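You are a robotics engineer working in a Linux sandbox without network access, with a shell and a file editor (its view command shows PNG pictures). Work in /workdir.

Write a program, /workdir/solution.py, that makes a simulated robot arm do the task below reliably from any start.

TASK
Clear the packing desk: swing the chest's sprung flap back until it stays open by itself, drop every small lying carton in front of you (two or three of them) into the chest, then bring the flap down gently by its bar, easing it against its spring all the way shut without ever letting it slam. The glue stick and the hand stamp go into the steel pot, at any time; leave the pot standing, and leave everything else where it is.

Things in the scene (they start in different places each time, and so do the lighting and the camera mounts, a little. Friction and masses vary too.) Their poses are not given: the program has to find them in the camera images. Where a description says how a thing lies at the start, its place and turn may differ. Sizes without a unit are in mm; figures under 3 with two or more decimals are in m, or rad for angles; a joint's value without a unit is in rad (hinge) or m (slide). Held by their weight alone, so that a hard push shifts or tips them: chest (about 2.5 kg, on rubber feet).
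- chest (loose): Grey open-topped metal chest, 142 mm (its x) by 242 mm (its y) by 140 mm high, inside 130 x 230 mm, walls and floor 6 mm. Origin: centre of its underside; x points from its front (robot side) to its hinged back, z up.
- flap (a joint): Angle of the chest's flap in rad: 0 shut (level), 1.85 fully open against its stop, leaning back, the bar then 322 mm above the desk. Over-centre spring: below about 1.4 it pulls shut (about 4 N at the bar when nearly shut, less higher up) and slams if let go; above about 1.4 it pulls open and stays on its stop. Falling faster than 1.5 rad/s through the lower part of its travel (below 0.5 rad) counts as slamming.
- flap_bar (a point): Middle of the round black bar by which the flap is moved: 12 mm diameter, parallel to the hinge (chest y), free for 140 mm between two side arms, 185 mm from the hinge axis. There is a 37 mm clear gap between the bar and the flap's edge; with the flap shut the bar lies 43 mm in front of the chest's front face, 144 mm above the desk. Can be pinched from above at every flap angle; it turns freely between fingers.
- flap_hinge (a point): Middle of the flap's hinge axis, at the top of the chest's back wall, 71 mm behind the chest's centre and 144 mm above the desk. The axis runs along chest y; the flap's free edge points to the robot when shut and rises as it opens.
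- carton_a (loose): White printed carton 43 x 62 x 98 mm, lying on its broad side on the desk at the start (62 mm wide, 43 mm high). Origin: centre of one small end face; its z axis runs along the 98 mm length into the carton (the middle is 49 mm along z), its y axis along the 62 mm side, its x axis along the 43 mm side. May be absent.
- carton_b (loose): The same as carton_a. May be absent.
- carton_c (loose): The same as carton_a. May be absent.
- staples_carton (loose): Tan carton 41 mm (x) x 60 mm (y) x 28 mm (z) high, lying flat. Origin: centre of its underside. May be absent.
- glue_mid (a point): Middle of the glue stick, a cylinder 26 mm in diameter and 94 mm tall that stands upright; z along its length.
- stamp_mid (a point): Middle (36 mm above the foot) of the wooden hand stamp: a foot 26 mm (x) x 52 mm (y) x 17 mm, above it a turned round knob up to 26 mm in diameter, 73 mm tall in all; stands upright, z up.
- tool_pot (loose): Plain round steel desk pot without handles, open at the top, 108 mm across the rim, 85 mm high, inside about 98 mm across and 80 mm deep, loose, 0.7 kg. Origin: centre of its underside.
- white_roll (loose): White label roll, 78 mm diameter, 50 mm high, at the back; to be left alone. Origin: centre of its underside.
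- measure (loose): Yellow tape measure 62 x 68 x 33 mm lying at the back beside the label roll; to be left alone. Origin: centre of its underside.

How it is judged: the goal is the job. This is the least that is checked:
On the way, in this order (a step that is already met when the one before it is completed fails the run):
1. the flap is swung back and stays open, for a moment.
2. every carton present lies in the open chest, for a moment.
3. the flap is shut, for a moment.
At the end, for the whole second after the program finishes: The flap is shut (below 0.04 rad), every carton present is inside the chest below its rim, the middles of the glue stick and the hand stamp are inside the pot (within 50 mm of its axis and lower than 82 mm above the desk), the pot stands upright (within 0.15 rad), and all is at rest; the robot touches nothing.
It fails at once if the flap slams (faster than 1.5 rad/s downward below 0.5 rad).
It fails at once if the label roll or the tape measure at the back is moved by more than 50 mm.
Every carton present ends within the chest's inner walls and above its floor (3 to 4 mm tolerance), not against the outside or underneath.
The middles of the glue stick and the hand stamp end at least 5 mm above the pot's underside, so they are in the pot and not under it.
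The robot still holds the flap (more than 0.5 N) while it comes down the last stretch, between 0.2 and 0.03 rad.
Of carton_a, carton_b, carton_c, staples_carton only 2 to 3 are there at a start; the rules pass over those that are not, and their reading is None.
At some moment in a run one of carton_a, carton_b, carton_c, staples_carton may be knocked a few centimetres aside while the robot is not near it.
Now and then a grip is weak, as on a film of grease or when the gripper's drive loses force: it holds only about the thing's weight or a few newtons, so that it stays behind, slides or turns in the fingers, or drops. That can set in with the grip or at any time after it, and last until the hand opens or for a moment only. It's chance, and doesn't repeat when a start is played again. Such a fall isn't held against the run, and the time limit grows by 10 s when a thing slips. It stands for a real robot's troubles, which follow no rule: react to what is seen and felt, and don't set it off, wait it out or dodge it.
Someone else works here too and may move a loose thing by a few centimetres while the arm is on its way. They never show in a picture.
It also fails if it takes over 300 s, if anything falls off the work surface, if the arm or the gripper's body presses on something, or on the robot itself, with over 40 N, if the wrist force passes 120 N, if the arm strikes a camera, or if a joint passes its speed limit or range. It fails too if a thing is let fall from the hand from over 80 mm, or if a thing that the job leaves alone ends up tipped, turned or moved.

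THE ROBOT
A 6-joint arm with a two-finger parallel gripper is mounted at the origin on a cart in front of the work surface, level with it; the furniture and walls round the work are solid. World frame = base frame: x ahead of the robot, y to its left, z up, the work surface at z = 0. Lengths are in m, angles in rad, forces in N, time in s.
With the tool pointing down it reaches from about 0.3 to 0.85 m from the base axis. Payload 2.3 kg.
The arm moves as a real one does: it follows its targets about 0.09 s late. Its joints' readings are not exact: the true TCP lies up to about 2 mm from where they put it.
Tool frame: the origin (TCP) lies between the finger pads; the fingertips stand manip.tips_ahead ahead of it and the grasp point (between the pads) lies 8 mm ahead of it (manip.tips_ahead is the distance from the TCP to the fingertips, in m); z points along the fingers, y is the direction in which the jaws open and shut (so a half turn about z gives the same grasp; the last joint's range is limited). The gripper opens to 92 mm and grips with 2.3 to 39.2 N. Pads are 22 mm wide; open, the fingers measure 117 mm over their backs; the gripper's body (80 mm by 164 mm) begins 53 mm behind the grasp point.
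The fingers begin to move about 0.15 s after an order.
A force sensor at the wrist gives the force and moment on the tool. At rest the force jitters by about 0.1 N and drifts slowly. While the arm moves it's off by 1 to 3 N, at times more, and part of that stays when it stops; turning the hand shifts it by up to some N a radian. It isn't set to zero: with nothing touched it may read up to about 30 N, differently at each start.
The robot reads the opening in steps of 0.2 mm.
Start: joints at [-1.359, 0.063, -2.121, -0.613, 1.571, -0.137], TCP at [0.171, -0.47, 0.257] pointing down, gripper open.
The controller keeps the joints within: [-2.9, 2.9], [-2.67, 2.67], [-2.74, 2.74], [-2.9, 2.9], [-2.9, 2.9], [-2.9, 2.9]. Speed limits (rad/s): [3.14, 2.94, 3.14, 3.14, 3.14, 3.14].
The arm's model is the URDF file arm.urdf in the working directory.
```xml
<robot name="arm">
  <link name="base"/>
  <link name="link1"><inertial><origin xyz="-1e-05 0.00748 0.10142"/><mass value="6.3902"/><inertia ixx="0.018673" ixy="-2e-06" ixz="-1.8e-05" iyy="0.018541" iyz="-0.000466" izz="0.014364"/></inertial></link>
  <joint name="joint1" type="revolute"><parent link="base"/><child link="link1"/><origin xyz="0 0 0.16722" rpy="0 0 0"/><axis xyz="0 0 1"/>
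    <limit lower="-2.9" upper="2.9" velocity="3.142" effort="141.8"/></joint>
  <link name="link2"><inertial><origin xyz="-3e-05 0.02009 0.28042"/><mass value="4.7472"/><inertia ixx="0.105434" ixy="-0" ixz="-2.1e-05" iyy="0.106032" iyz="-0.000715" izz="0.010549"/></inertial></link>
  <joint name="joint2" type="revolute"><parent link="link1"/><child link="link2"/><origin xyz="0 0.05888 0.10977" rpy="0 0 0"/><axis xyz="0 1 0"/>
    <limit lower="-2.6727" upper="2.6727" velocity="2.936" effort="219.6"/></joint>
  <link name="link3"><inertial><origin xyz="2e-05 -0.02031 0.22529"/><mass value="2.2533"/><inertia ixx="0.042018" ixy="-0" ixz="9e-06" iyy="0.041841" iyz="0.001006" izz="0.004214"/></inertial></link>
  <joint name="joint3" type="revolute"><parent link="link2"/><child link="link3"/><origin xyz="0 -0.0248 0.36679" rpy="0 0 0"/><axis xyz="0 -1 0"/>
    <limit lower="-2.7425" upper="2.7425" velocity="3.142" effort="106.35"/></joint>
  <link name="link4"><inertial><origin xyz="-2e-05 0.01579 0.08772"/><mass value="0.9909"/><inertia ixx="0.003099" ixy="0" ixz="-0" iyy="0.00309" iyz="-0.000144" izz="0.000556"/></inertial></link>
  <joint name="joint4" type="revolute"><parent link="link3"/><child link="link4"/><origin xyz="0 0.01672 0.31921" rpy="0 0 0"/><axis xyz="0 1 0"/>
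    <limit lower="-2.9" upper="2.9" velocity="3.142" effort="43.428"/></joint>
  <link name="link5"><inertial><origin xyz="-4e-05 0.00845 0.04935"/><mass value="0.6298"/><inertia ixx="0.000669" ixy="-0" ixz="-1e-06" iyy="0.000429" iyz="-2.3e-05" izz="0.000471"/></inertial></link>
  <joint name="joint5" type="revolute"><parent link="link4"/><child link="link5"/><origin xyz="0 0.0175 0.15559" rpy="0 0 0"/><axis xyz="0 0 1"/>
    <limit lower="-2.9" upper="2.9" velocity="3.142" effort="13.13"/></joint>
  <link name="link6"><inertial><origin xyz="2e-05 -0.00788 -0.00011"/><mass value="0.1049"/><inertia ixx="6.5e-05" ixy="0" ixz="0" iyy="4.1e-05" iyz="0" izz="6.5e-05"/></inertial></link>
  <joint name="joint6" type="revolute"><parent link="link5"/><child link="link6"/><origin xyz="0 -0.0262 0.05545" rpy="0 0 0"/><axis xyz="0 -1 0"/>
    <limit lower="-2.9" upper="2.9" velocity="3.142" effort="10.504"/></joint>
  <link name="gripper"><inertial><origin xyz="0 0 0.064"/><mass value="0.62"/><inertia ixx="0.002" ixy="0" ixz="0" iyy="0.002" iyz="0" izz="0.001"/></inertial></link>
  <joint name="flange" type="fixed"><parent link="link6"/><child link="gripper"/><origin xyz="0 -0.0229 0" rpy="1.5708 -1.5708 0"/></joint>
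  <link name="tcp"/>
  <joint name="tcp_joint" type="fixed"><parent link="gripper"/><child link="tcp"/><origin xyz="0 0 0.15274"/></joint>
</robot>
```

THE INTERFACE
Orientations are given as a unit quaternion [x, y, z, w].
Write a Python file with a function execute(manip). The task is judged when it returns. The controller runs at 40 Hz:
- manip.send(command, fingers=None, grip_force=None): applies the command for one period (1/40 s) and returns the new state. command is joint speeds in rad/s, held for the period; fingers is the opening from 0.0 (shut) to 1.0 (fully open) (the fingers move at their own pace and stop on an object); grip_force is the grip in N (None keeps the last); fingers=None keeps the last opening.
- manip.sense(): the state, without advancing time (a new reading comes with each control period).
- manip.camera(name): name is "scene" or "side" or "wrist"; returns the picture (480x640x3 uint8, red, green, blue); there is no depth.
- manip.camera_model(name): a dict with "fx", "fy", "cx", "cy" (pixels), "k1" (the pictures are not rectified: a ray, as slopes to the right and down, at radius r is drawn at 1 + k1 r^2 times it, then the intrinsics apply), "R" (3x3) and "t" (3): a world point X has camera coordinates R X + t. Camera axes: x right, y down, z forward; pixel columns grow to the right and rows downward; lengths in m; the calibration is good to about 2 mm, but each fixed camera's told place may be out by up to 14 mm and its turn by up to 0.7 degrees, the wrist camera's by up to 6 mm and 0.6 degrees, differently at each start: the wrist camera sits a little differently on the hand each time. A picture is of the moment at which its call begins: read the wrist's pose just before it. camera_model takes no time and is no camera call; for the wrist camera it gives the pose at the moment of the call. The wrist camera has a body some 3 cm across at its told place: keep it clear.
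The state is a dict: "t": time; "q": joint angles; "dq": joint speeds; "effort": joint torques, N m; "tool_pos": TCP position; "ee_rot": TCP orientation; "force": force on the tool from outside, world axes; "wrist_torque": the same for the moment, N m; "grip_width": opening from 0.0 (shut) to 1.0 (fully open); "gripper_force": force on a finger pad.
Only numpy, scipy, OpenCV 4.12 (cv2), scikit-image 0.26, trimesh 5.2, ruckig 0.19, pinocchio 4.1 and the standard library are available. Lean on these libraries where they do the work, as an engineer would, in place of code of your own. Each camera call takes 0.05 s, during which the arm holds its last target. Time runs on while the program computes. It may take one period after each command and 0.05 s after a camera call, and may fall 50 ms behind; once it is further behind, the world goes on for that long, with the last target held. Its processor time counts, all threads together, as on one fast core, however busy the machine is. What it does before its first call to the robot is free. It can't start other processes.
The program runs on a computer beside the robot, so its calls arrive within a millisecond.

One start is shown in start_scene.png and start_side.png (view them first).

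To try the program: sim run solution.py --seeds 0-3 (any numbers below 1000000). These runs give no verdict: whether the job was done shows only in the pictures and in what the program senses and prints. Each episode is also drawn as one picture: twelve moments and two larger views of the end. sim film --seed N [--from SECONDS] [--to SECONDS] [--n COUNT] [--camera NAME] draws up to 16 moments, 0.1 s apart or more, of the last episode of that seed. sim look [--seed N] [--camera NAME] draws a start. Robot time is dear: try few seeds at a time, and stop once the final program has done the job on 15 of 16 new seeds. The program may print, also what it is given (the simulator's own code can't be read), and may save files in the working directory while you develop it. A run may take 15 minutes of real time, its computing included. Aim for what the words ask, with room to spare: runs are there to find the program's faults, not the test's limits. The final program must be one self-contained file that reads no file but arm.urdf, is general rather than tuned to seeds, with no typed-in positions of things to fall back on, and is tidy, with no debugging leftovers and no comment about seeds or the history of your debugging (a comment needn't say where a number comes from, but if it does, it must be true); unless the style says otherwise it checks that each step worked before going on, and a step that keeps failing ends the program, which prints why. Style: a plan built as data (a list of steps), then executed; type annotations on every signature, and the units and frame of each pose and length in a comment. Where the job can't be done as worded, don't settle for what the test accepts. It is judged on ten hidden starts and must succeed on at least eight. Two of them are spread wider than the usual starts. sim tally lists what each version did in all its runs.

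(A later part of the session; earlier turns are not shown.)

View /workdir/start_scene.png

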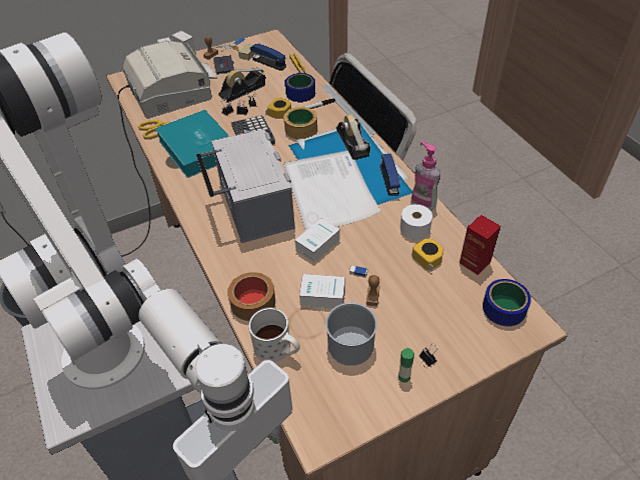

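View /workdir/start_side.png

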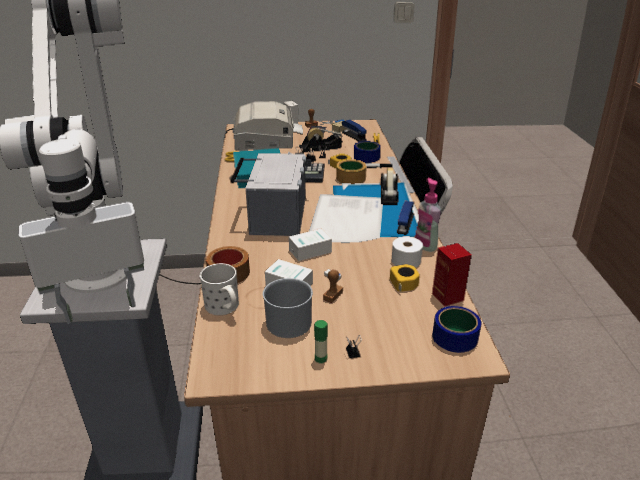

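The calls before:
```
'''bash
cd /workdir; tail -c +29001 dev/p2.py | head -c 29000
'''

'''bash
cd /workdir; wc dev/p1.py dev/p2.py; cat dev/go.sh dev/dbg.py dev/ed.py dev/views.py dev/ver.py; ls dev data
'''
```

```text
      if (track(job, thing, view, others) > 0.005) | update(job, view, skip=thing):
            continue
        if drag is not None:
            drag_free(job, thing, *drag)
            continue
        grasp.pose[:3] += thing.at - before
        arm.jaws(grasp.opening, wait=False)
        arm.move(backed(grasp.pose, 0.045), 0.25)
        if track(job, thing, look(job), others) < 0.005:
            break
        arm.move(backed(grasp.pose, HOVER))
    else:
        raise Setback(f"cannot line the hand up with the {thing.kind}")
    if not arm.feel(grasp.pose, 0.07):
        job.stale = True
        raise Setback(f"the fingers met something on the way down to the {thing.kind}")
    arm.jaws(0.0, GRIP)
    if abs(arm.opening - grasp.width) > 0.007:
        raise Setback(f"the jaws closed to {arm.opening * 1000:.0f} mm on the {thing.kind}")
    axes = hand_axes(grasp.pose)
    job.held = Thing(thing.kind, (thing.at - grasp.pose[:3]) @ axes * [1, 0, 1], axes.T @ thing.rotation)
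    arm.move(at_height(grasp.pose, grasp.pose[2] + 0.025), 0.08)
    slide, swing = check_grip(job, look(job))
    if slide > 0.005 or swing > 0.3 or arm.state["gripper_force"] < GRIP / 2 or abs(arm.opening - grasp.width) > 0.007:
        arm.feel(grasp.pose, 0.015, 4.0)
        job.held = None
        raise Setback(f"the {thing.kind} slipped in the fingers")
    job.loose.remove(thing)
    arm.move(backed(arm.pose, 0.065), 0.25)


# ---------------------------------------------------------------------------------------------
# Putting away
# ---------------------------------------------------------------------------------------------

LONGEST_FALL = 0.066  # m
RELEASE_PLAY = 0.006  # m that each finger opens by


def inside_by(home: Thing, points: Array) -> Array:
    """How far (m) each world point lies inside the chest's or the pot's inner walls, seen from above."""
    local = home.to_own(points)[:, :2]
    if home.kind == "pot":
        return POT_INNER_RADIUS - np.linalg.norm(local, axis=1)
    return (CHEST_INSIDE / 2 - np.abs(local)).min(1)


def rim(home: Thing) -> Array:
    """Points (m) on the inner edge of the chest's or the pot's rim."""
    if home.kind == "pot":
        around = np.linspace(0, 2 * np.pi, 72)
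        ring = np.c_[POT_INNER_RADIUS * np.c_[np.cos(around), np.sin(around)], np.full(72, POT_HEIGHT)]
    else:
        corners = np.c_[CHEST_INSIDE / 2 * [(1, 1), (1, -1), (-1, -1), (-1, 1), (1, 1)], np.full(5, CHEST_OUTSIDE[2])]
        ring = np.vstack([np.linspace(a, b, 50) for a, b in itertools.pairwise(corners)])
    return home.to_world(ring)


def release_options(job: Job, home: Thing) -> Iterator[tuple[Array, float]]:
    """Hand poses (height left open) that put the held thing's middle over the home, each with a cost."""
    if home.kind == "pot":
        bearing = np.arctan2(home.at[1], home.at[0])
        for yaw, pitch, radius, around in itertools.product(
                bearing + np.array([0, -0.8, 0.8, 1.57]), (0.0, -0.3, 0.3, -0.55, 0.55),
                (0.0, 0.01, 0.018, 0.024), np.arange(0, 6.2, np.pi / 6)):
            if radius > 0 or around == 0:
                spot = home.at + turn("z", yaw + around) @ [radius, 0, 0]
                yield hand_pose(spot, yaw, pitch=pitch), 1.5 * abs(pitch) + 0.05 * abs(yaw - bearing) - 40 * radius
    else:  # the camera is on the flap's side, so the hand leans away from the flap
        spread = 15 if job.held.kind == "carton" else 0  # the big ones go to the ends, to leave room
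        for pitch, x, y in itertools.product((0.1, 0.25, 0.4), (-0.003, -0.015), (0.048, -0.048, 0.0, -0.02, 0.02)):
            yield hand_pose(home.to_world([x, y, 0]), home.yaw, pitch=pitch), pitch - spread * abs(y) - y - 5 * x


def plan_release(job: Job) -> tuple[Array, float]:
    """The hand pose at which to let go, and the height (m) of what the thing will land on."""
    arm, home = job.arm, job.home_of(job.held.kind)
    floor, brim = (POT_FLOOR, POT_HEIGHT) if home.kind == "pot" else (CHEST_FLOOR, CHEST_OUTSIDE[2])
    contents = np.vstack([np.zeros((0, 3)), *job.bumps, *(thing.cloud for thing in job.stowed)])
    contents = contents[inside_by(home, contents) > -0.01]
    walls = job.obstacles()
    walls = walls[(walls[:, 2] > brim - 0.01) & (np.linalg.norm(walls[:, :2] - home.at[:2], axis=1) < 0.2)]
    cloud = np.vstack([thin(walls[inside_by(home, walls) < 0], 0.006), rim(home), contents])
    boxes = arm.boxes(arm.opening + 2 * RELEASE_PLAY)
    best_cost, best = np.inf, None
    for pose, cost in sorted(release_options(job, home), key=lambda option: option[1]):
        if cost > best_cost:
            break
        pose[:2] -= (hand_axes(pose) @ job.held.at)[:2]
        thing = job.in_hand(pose)
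        hull = thing.hull
        margin = inside_by(home, hull).min()
        if margin < 0.003:
            continue
        # It lands on whatever is already under it; that is steady only if its middle is over it.
        local, reach = thing.to_own(contents * [1, 1, 0] + [0, 0, thing.at[2]]) @ thing.rotation.T, hull - thing.at
        spans = turn("z", np.arange(0, 6.2, np.pi / 8) + pose[3])[:, :, 0]
        under = contents[(local @ spans.T < (reach @ spans.T).max(0) + 0.005).all(1)]
        support = under[:, 2].max(initial=floor)
        cost += 1.5 * ramp(margin, 0.009, 0.003) + 3 * ramp(np.abs(thing.rotation[2]).max(), 1.0, 0.7)
        if len(under):
            under = under[under[:, 2] > support - 0.005, :2]
            steady = (under.min(0) < thing.at[:2] - 0.01).all() and (under.max(0) > thing.at[:2] + 0.01).all()
            cost += (0.5 if steady else 3.0) + 10 * (support + np.ptp(hull[:, 2]) > brim - 0.002)
        if cost > best_cost:
            continue
        lowest = support - hull[:, 2].min()
        for fall in np.arange(0.005, LONGEST_FALL, 0.003):
            pose[2] = lowest + fall
            if (gaps(boxes, pose, cloud) > [0.004, 0.004, 0.005, 0.008]).all():
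                # Its middle falls further if it topples, or slides off what it lands on.
                drop = thing.at[2] + pose[2] - floor - np.ptp(thing.shape.hull, axis=0).min() / 2
                cost += 6 * fall + 4 * ramp(drop, LONGEST_FALL, LONGEST_FALL + 0.012)
                if cost < best_cost and arm.solve(pose) is not None:
                    best_cost, best = cost, (pose, support)
                break
    if best is None:
        raise Setback(f"no room for the {job.held.kind} in the {home.kind}")
    return best


def put(job: Job) -> None:
    """Lower the held thing into its home and let go."""
    arm, home = job.arm, job.home_of(job.held.kind)
    brim = POT_HEIGHT if home.kind == "pot" else CHEST_OUTSIDE[2]
    for _ in range(5):
        pose, support = plan_release(job)
        travel(job, at_height(pose, pose[2] + brim + 0.045 - job.in_hand(pose).hull[:, 2].min()))
        view, before = look(job), home.at
        slipped = any(check_grip(job, view))
        view.hide(job.in_hand(arm.pose).hull, 8)
        if (track(job, home, view) > 0.005) | slipped:
            continue
        pose[:3] += home.at - before
        above = at_height(pose, arm.pose[2])
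        arm.move(above)
        if arm.feel(at_height(pose, pose[2] + 0.012), 0.08, 7.0):
            arm.feel(pose, 0.02, 5.0)
        if arm.pose[2] < pose[2] + 0.025:  # at the most it has touched down a little early
            break
        job.bumps.append(job.in_hand(arm.pose).cloud - [0, 0, np.ptp(job.in_hand(arm.pose).hull[:, 2])])
        arm.move(above, 0.2)
    else:
        raise Setback(f"cannot get the {job.held.kind} into the {home.kind}")
    arm.rest(0.15)
    arm.jaws(min(max(arm.opening, 0.026) + 2 * RELEASE_PLAY, FULL_OPENING))
    job.let_go(support)
    arm.move(above, 0.25)


def find_in_chest(job: Job, kind: str) -> Thing | None:
    """Look into the chest from two sides for a carton that was not there before."""
    views = []
    for side in (0.03, -0.03):
        travel(job, hand_pose(job.chest.to_world([-0.075, side, 0.27]), job.chest.yaw, pitch=0.15))
        views.append(look(job))
        views[-1].clear &= views[-1].outline(rim(job.chest), 0)
    spots = job.chest.to_world(lattice(np.arange(-0.045, 0.046, 0.006), np.arange(-0.096, 0.097, 0.006), [0]))[:, :2]
    contents = [thing for thing in job.stowed if thing.kind in CARTONS]
    supports = {CHEST_FLOOR, *(round(thing.hull[:, 2].max(), 3) for thing in contents)}
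    fits = [fit for rest in SHAPES[kind].rests for support in supports
            for fit in search(kind, views, spots, rest, all_yaws(kind, rest), support, count=3)
            if inside_by(job.chest, fit.hull).min() > -0.005 and not any(fit.overlaps(other) for other in contents)]
    best = max(fits, key=lambda fit: fit.score, default=None)
    for view in views: note("inchest", sorted(round(f.score,2) for f in fits)[-3:], view, [best, job.chest] if best else [])
    return best if best is not None and best.score > 0.25 else None


def is_in_pot(job: Job, kind: str) -> bool:
    """Look into the pot for the tool's colour."""
    bearing = np.arctan2(job.pot.at[1], job.pot.at[0])
    travel(job, hand_pose(job.pot.at + [0, 0, 0.22] - turn("z", bearing) @ [0.04, 0, 0], bearing))
    view = look(job)
    track(job, job.pot, view)
    mouth = view.outline(rim(job.pot), 0)
    share = view.colours[SHAPES[kind].colour][mouth].mean()
    note("inpot", share, view, [job.pot])
    return share > 0.015


def stow(job: Job, kind: str) -> None:
    """Put one thing of a kind into its home, and see that it is there."""
    things = [thing for thing in job.loose if thing.kind == kind]
    if things and job.held is None:
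        pick(job, max(things, key=lambda thing: plan_grasp(job, thing).room))
    just_put = job.held is not None
    if just_put:
        put(job)
    if kind in TOOLS:
        found = job.left_hand if is_in_pot(job, kind) else None
    else:
        found = find_in_chest(job, kind)
        if found is None and not just_put:  # a fresh survey does not show it on the desk either
            if job.left_hand is None:
                return  # it was never there
            if inside_by(job.chest, job.left_hand.at[None])[0] > 0:
                found = job.left_hand  # it left the hand over the chest, so it lies askew in there
    if found is None:
        job.stale = True
        raise Setback(f"the {kind} does not show in the {job.home_of(kind).kind}")
    job.stowed.append(found)
    job.left_hand = None


# ---------------------------------------------------------------------------------------------
# The flap
# ---------------------------------------------------------------------------------------------

BAR_GRIP = 35.0      # N
BAR_OPENING = 0.036  # m, narrow enough for a finger to pass between the bar and the flap
BAR_STANDOFF = 0.035  # m from the bar at which the hand stops for a last look
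BAR_DEPTH = 0.007    # m by which the grasp point reaches past the bar's middle


def bar_pose(chest: Thing, angle: float, lean: Array) -> Array:
    """The hand's pose on the bar at a flap angle (rad).

    Near shut the hand leans towards the robot, by the roll and pitch in `lean` (rad), so that the
    bar rests on the lower finger and does not hang by friction alone. It comes upright as the flap rises.
    """
    pose = hand_pose(chest.to_world(bar_at(angle)), chest.yaw + np.pi / 2, *lean * ramp(angle, 1.5, 0.3))
    return backed(pose, -BAR_DEPTH)


def over_bar(chest: Thing, angle: float) -> Array:
    """The pose from which the hand looks at the bar and goes down to it."""
    return hand_pose(chest.to_world(bar_at(angle) + [0.0, -0.03, 0.11]), chest.yaw + np.pi / 2)


def plan_lean(job: Job) -> Array:
    """The largest lean (roll, pitch; rad) at which the arm need not fold too close to its base."""
    arm, chest = job.arm, job.chest

    def is_roomy(pose: Array) -> bool:
        q = arm.solve(pose)
        return q is not None and arm.forearm(q)[0] @ [np.cos(q[0]), np.sin(q[0]), 0] > 0.165

    for lean in -lattice(np.arange(0.8, -0.35, -0.1), (0.0, 0.3, 0.6), [0])[:, :2]:
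        arc = [bar_pose(chest, angle, lean) for angle in np.arange(0, 1.0, 0.15)]
        if all(map(is_roomy, (*arc, *np.linspace(over_bar(chest, 0.0), backed(arc[0], BAR_STANDOFF), 8)[1:]))):
            return lean
    return np.zeros(2)


def take_bar(job: Job, angle: float) -> tuple[Array, Array]:
    """Pinch the bar with the flap at rest at an angle (rad); returns the lean (rad) and the force zero (N)."""
    arm, chest = job.arm, job.chest
    for _ in range(4):
        arm.jaws(BAR_OPENING, wait=False)
        travel(job, over_bar(chest, angle))
        if track(job, chest, look(job)) > 0.01:
            continue
        lean = plan_lean(job)
        note("lean", lean)
        arm.move(backed(bar_pose(chest, angle, lean), BAR_STANDOFF), 0.25)
        if track(job, replace(chest), look(job)) < 0.008:
            break
        arm.move(over_bar(chest, angle), 0.25)
    else:
        raise Setback("the chest keeps moving")
    if not arm.feel(bar_pose(chest, angle, lean), 0.05):
        raise Setback("the fingers met something on the way to the bar")
    zero = arm.rest(0.2)
    arm.jaws(0.0, 8.0)
    if abs(arm.opening - BAR_THICKNESS) > 0.005:
        raise Setback(f"the jaws closed to {arm.opening * 1000:.0f} mm on the bar")
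    arm.jaws(0.0, BAR_GRIP, wait=False)
    return lean, zero


class Swing:
    """Leads the bar along its arc, giving way to the forces across the arc."""

    def __init__(self, job: Job, angle: float) -> None:
        self.arm, self.chest, self.angle = job.arm, job.chest, angle
        self.lean, self.zero = take_bar(job, angle)
        self.pinch = self.arm.opening  # m
        self.give = np.zeros(3)        # m by which the hand has left the planned arc

    def load(self) -> tuple[float, Array]:
        """The bar's push on the hand in N: along the arc (positive towards open), and across it."""
        opening = self.chest.rotation @ [np.sin(self.angle), 0.0, np.cos(self.angle)]
        push = self.arm.force - self.zero
        return float(push @ opening), push - (push @ opening) * opening

    def to(self, goal: float, speed: float, limit: float) -> bool:
        """Swing to an angle (rad) at up to `speed` rad/s; False if more than `limit` N resisted on the way."""
        start, sign = self.angle, np.sign(goal - self.angle)
        for done in profile(abs(goal - start), speed, 0.6):
            along, across = self.load()
            if -sign * along > limit:
                return False
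            self.angle = start + sign * done
            self.give += 0.0008 * PERIOD * across * ramp(np.linalg.norm(across), 3.0, 8.0)
            pose = bar_pose(self.chest, self.angle, self.lean)
            # Should the spring prise the jaws apart, the hand follows so that the loaded finger stays put.
            gape = max(self.arm.opening - self.pinch, 0.0) / 2 * ramp(self.angle, 1.4, 1.0)
            pose[:3] += self.give + gape * hand_axes(pose)[:, 1]
            self.arm.tick(pose)
            if self.arm.opening < BAR_THICKNESS / 2:
                raise Setback("the bar slipped from the fingers")
        return True

    def let_go(self) -> None:
        """Open the jaws and draw back."""
        self.arm.rest(0.2)
        self.arm.jaws(BAR_OPENING)
        self.arm.move(backed(self.arm.pose, BAR_STANDOFF), 0.15)
        self.arm.move(over_bar(self.chest, self.angle), 0.3)


def see_flap(job: Job) -> str:
    """Look at the chest from above; records and returns whether it is the open or the shut chest."""
    job.arm.jaws(FULL_OPENING, wait=False)
    travel(job, hand_pose(job.chest.to_world([-0.05, 0.0, 0.42]), job.chest.yaw))
    view = look(job)
    fits = [refind(replace(job.chest, kind=kind), [view]) for kind in ("open chest", "shut chest")]
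    best = max(fits, key=lambda fit: fit.score)
    note("flap", [f.score for f in fits], view, [best])
    if best.score < LIKELY:
        raise Setback("lost sight of the chest")
    job.relocate(job.chest, best)
    return best.kind


def open_flap(job: Job) -> None:
    """Swing the flap back to its stop, and see that it stays there."""
    if see_flap(job) == "shut chest":
        swing = Swing(job, 0.0)
        if not swing.to(FLAP_OPEN - 0.02, 0.5, 18.0) and swing.angle < FLAP_OPEN - 0.2:
            swing.to(0.0, 0.3, 8.0)
        job.chest.kind = "open chest" if swing.angle > 1.4 else "shut chest"
        swing.let_go()
    if see_flap(job) != "open chest":
        raise Setback("the flap is not open")


def shut_flap(job: Job) -> None:
    """Ease the flap down until it is felt to rest on the rim, and see that it is shut."""
    if see_flap(job) == "open chest":
        swing = Swing(job, FLAP_OPEN)
        if swing.to(0.1, 0.45, 10.0):
            job.arm.rest(0.3)
            swing.to(-0.05, 0.06, swing.load()[0] + 7.0)  # the rim takes the spring's pull, then pushes back
        note("shut", swing.angle, swing.give)
        if swing.angle > 0.05:
            swing.to(FLAP_OPEN - 0.02, 0.5, 18.0)
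        job.chest.kind = "open chest" if swing.angle > 1.4 else "shut chest"
        swing.let_go()
    if see_flap(job) != "shut chest":
        raise Setback("the flap is not shut")


# ---------------------------------------------------------------------------------------------
# The plan
# ---------------------------------------------------------------------------------------------

@dataclass(frozen=True)
class Step:
    """One step of the job. Its action checks its own result and raises Setback if that is wrong."""
    name: str
    action: Callable[[Job], None]
    tries: int = 6


def sweep(job: Job) -> None:
    """Survey the desk once more, and put away whatever is still on it."""
    survey(job)
    for kind in [thing.kind for thing in job.loose]:
        stow(job, kind)


def build_plan(job: Job) -> list[Step]:
    """The steps for the things that the survey found. The tall tools go first, out of the hand's way."""
    cartons = [kind for kind in CARTONS for thing in job.loose if thing.kind == kind]
    return [*(Step(f"put the {kind} into the pot", partial(stow, kind=kind)) for kind in TOOLS),
            Step("swing the flap open", open_flap),
            *(Step(f"put a {kind} into the chest", partial(stow, kind=kind)) for kind in cartons),
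            Step("see that the desk is clear", sweep),
            Step("ease the flap shut", shut_flap)]


def recover(job: Job) -> None:
    """Draw the hand back after a setback; it keeps a thing that it has lifted and still holds."""
    arm = job.arm
    if job.held is not None and has_dropped(job):
        job.let_go(CHEST_FLOOR)
        job.stale = True
    if job.held is None and arm.gripping:
        arm.jaws(min(arm.opening + 2 * RELEASE_PLAY, FULL_OPENING))
    upright = hand_pose(backed(arm.pose, 0.02)[:3] + [0, 0, 0.09], arm.pose[3])
    for pose in (backed(arm.pose, 0.035), upright):
        if arm.pose[2] < 0.4 and arm.solve(pose, arm.q) is not None:
            arm.move(pose, 0.2)


def run(job: Job, step: Step) -> bool:
    """Do a step, trying again after a setback; False if it keeps failing."""
    for attempt in range(1, step.tries + 1):
        try:
            if attempt > 1:
                recover(job)
            if job.stale and step.action not in (survey, sweep):
                survey(job)
            step.action(job)
        except Setback as setback:
            print(f"{job.arm.state['t']:5.1f} s  {step.name}, try {attempt}: {setback}")
        else:
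            print(f"{job.arm.state['t']:5.1f} s  {step.name}: done")
            return True
    print(f"Stopped: could not {step.name} in {step.tries} tries.")
    return False


def execute(manip: Any) -> None:
    """Do the job."""
    job = Job(Arm(manip))
    if run(job, Step("survey the desk", survey)) and all(run(job, step) for step in build_plan(job)):
        print("The desk is clear and the flap is shut.")
```

```text
  554  3449 29000 dev/p1.py
  990  6111 48923 dev/p2.py
 1544  9560 77923 total
cd /workdir; cat dev/p1.py dev/p2.py dev/dbg.py $EXTRA > dev/full.py
one(){ s=$1; sim run dev/full.py --seeds $s > data/out_$s.txt 2>&1; k=$(grep -o 'saved [0-9]*' data/out_$s.txt | cut -d' ' -f2); [ -n "$k" ] && mv data/run_$k.pkl data/r$s.pkl; }
export -f one; printf '%s\n' "$@" | xargs -P 3 -I{} bash -c 'one {}'
for s in "$@"; do grep -v "${HIDE:-^$}" data/out_$s.txt; done

import pickle, os, time, traceback
np.set_printoptions(precision=4,suppress=True,linewidth=200)
DBG=dict(views=[],log=[],surveys=[],job=None)
def note(tag,*a):
    t=DBG['job'].arm.state['t'] if DBG['job'] else 0
    txt=' '.join(str(np.round(x,3)) if not isinstance(x,str) else x for x in a if not isinstance(x,View) and not (isinstance(x,list) and (not x or isinstance(x[0],Thing))))
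    print(f'   [{t:.1f}] {tag} {txt}')
    for i,x in enumerate(a):
        if isinstance(x,View): DBG['views'].append((f'{t:.1f} {tag} {txt}',dict(image=cv2.imencode('.jpg',x.image)[1],clear=cv2.imencode('.png',x.clear)[1],eye=x.eye,axes=x.axes,lens=x.lens),[(h.kind,h.at.copy(),h.rotation.copy()) for h in a[i+1]]))
_track=track
def track(job,thing,view,*a,**k):
    try: m=_track(job,thing,view,*a,**k)
    except Setback: note('LOST '+thing.kind,view,[thing]); raise
    note('track '+thing.kind,thing.score,m*1000,view,[thing]); return m
_interpret=interpret
def interpret(job,shots):
    DBG['job']=job; DBG['surveys'].append(shots) if len(DBG['surveys'])<3 else 0; t=time.process_time(); _interpret(job,shots)
    print('   survey %.1fs'%(time.process_time()-t),[(h.kind,h.at.round(3).tolist(),round(h.yaw,2),round(h.score,2)) for h in [job.chest,job.pot]+job.loose])
    DBG['desk']=dict(job.light.__dict__); DBG['mount']=job.mount
_execute=execute
class Spy:
    def __init__(s,m): s.m=m
    def __getattr__(s,n): return getattr(s.m,n)
    def send(s,*a,**k):
        st=s.m.send(*a,**k); DBG['log'].append(st); return st
def execute(manip):
    key=int(abs(manip.sense()['force'][0])*1e5)
    try: _execute(Spy(manip))
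    except Exception: print(traceback.format_exc())
    finally:
        DBG['job']=None; pickle.dump(DBG,open(f'data/run_{key}.pkl','wb')); print('saved',key)
class Ed:
    def __init__(s,f): s.f=f; s.s=open(f).read()
    def rep(s,a,b):
        assert a in s.s,a
        s.s=s.s.replace(a,b)
    def between(s,a,b,new):
        i=s.s.index(a); j=s.s.index(b,i); s.s=s.s[:i]+new+s.s[j:]
    def save(s): open(s.f,'w').write(s.s)
import sys,pickle
exec(open('dev/p1.py').read())
D=pickle.load(open(f'data/r{sys.argv[1]}.pkl','rb')); ims=[]
for txt,d,things in D['views']:
    if len(sys.argv)>2 and not any(k in txt for k in sys.argv[2:]): continue
    v=View.__new__(View); v.__dict__.update(d); v.image=cv2.imdecode(v.image,1); v.clear=cv2.imdecode(v.clear,0); im=np.uint8(v.image[...,::-1]*(.6+.4*v.clear[...,None]))
    for c,(k,at,R) in zip([(0,0,255),(0,255,0),(255,0,0)]*3,things):
        t=Thing(k,at,R); s=t.shape; eye=(v.eye-t.at)@t.rotation
        a,b=(n@eye>(s.edge_at*n).sum(1) for n in s.edge_normals)
        for p in v.project(t.to_world(s.edge_at[np.where(s.edge_sharp,a|b,a^b)])):
            if abs(p).max()<2000: cv2.circle(im,(int(round(p[0])),int(round(p[1]))),2,c,-1)
    cv2.putText(im,txt,(4,470),0,.65,(0,255,255),2); ims.append(im)
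n=3 if len(ims)<=9 else 4 if len(ims)<=20 else 6
ims+=[0*ims[0]]*(-len(ims)%n)
o=np.vstack([np.hstack(ims[i:i+n]) for i in range(0,len(ims),n)]); cv2.imwrite('o.png',cv2.resize(o,None,fx=3/n,fy=3/n,interpolation=cv2.INTER_AREA))
import sys,pickle,cv2,numpy as np
rows=[]
for n in sys.argv[1:]:
    D=pickle.load(open(f'data/r{n}.pkl','rb')); A,B=D['surveys'][0],D['surveys'][-1]
    eye=lambda s:-s[1]['R'].T@s[1]['t']
    r=[]
    for i in (1,3):
        b=min(B,key=lambda s:np.linalg.norm(eye(s)-eye(A[i]))); g=lambda s:cv2.cvtColor(s[0],cv2.COLOR_RGB2GRAY)
        r.append(np.dstack([g(b),g(b),g(A[i])])[:420])
    for k in ('inchest','inpot'):
        r.append(cv2.imdecode([v for v in D['views'] if k in v[0]][-1][1]['image'],1)[:420,:,::-1])
    o=np.hstack(r).copy(); cv2.putText(o,n,(5,30),0,1,(0,255,255),2); rows.append(o)
cv2.imwrite('o.png',cv2.resize(np.vstack(rows),None,fx=.75,fy=.75,interpolation=cv2.INTER_AREA))
data:
old1.pkl
out_1.txt
out_100.txt
out_101.txt
out_102.txt
out_103.txt
out_104.txt
out_105.txt
out_12.txt
out_16.txt
out_18.txt
out_2.txt
out_205.txt
out_215.txt
out_233.txt
out_234.txt
out_237.txt
out_238.txt
out_4.txt
out_8.txt
out_9.txt
r1.pkl
r100.pkl
r101.pkl
r102.pkl
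r103.pkl
r104.pkl
r105.pkl
r12.pkl
r16.pkl
r18.pkl
r2.pkl
r205.pkl
r215.pkl
r233.pkl
r234.pkl
r237.pkl
r238.pkl
r4.pkl
r8.pkl
r9.pkl
v11.pkl
v12.pkl
v16.pkl
v18.pkl
v8.pkl
v9.pkl

dev:
base.py
cal.py
chroma.py
dbg.py
dips.py
drop.py
dropA.py
dropB.py
ed.py
full.py
go.sh
p1.py
p2.py
probe.py
rect0.py
show.py
survey.py
sv.py
t1.py
t2.py
t3.py
t4.py
t5.py
t6.py
t7.py
trace.py
ver.py
views.py
weak.py
zoom.py
```

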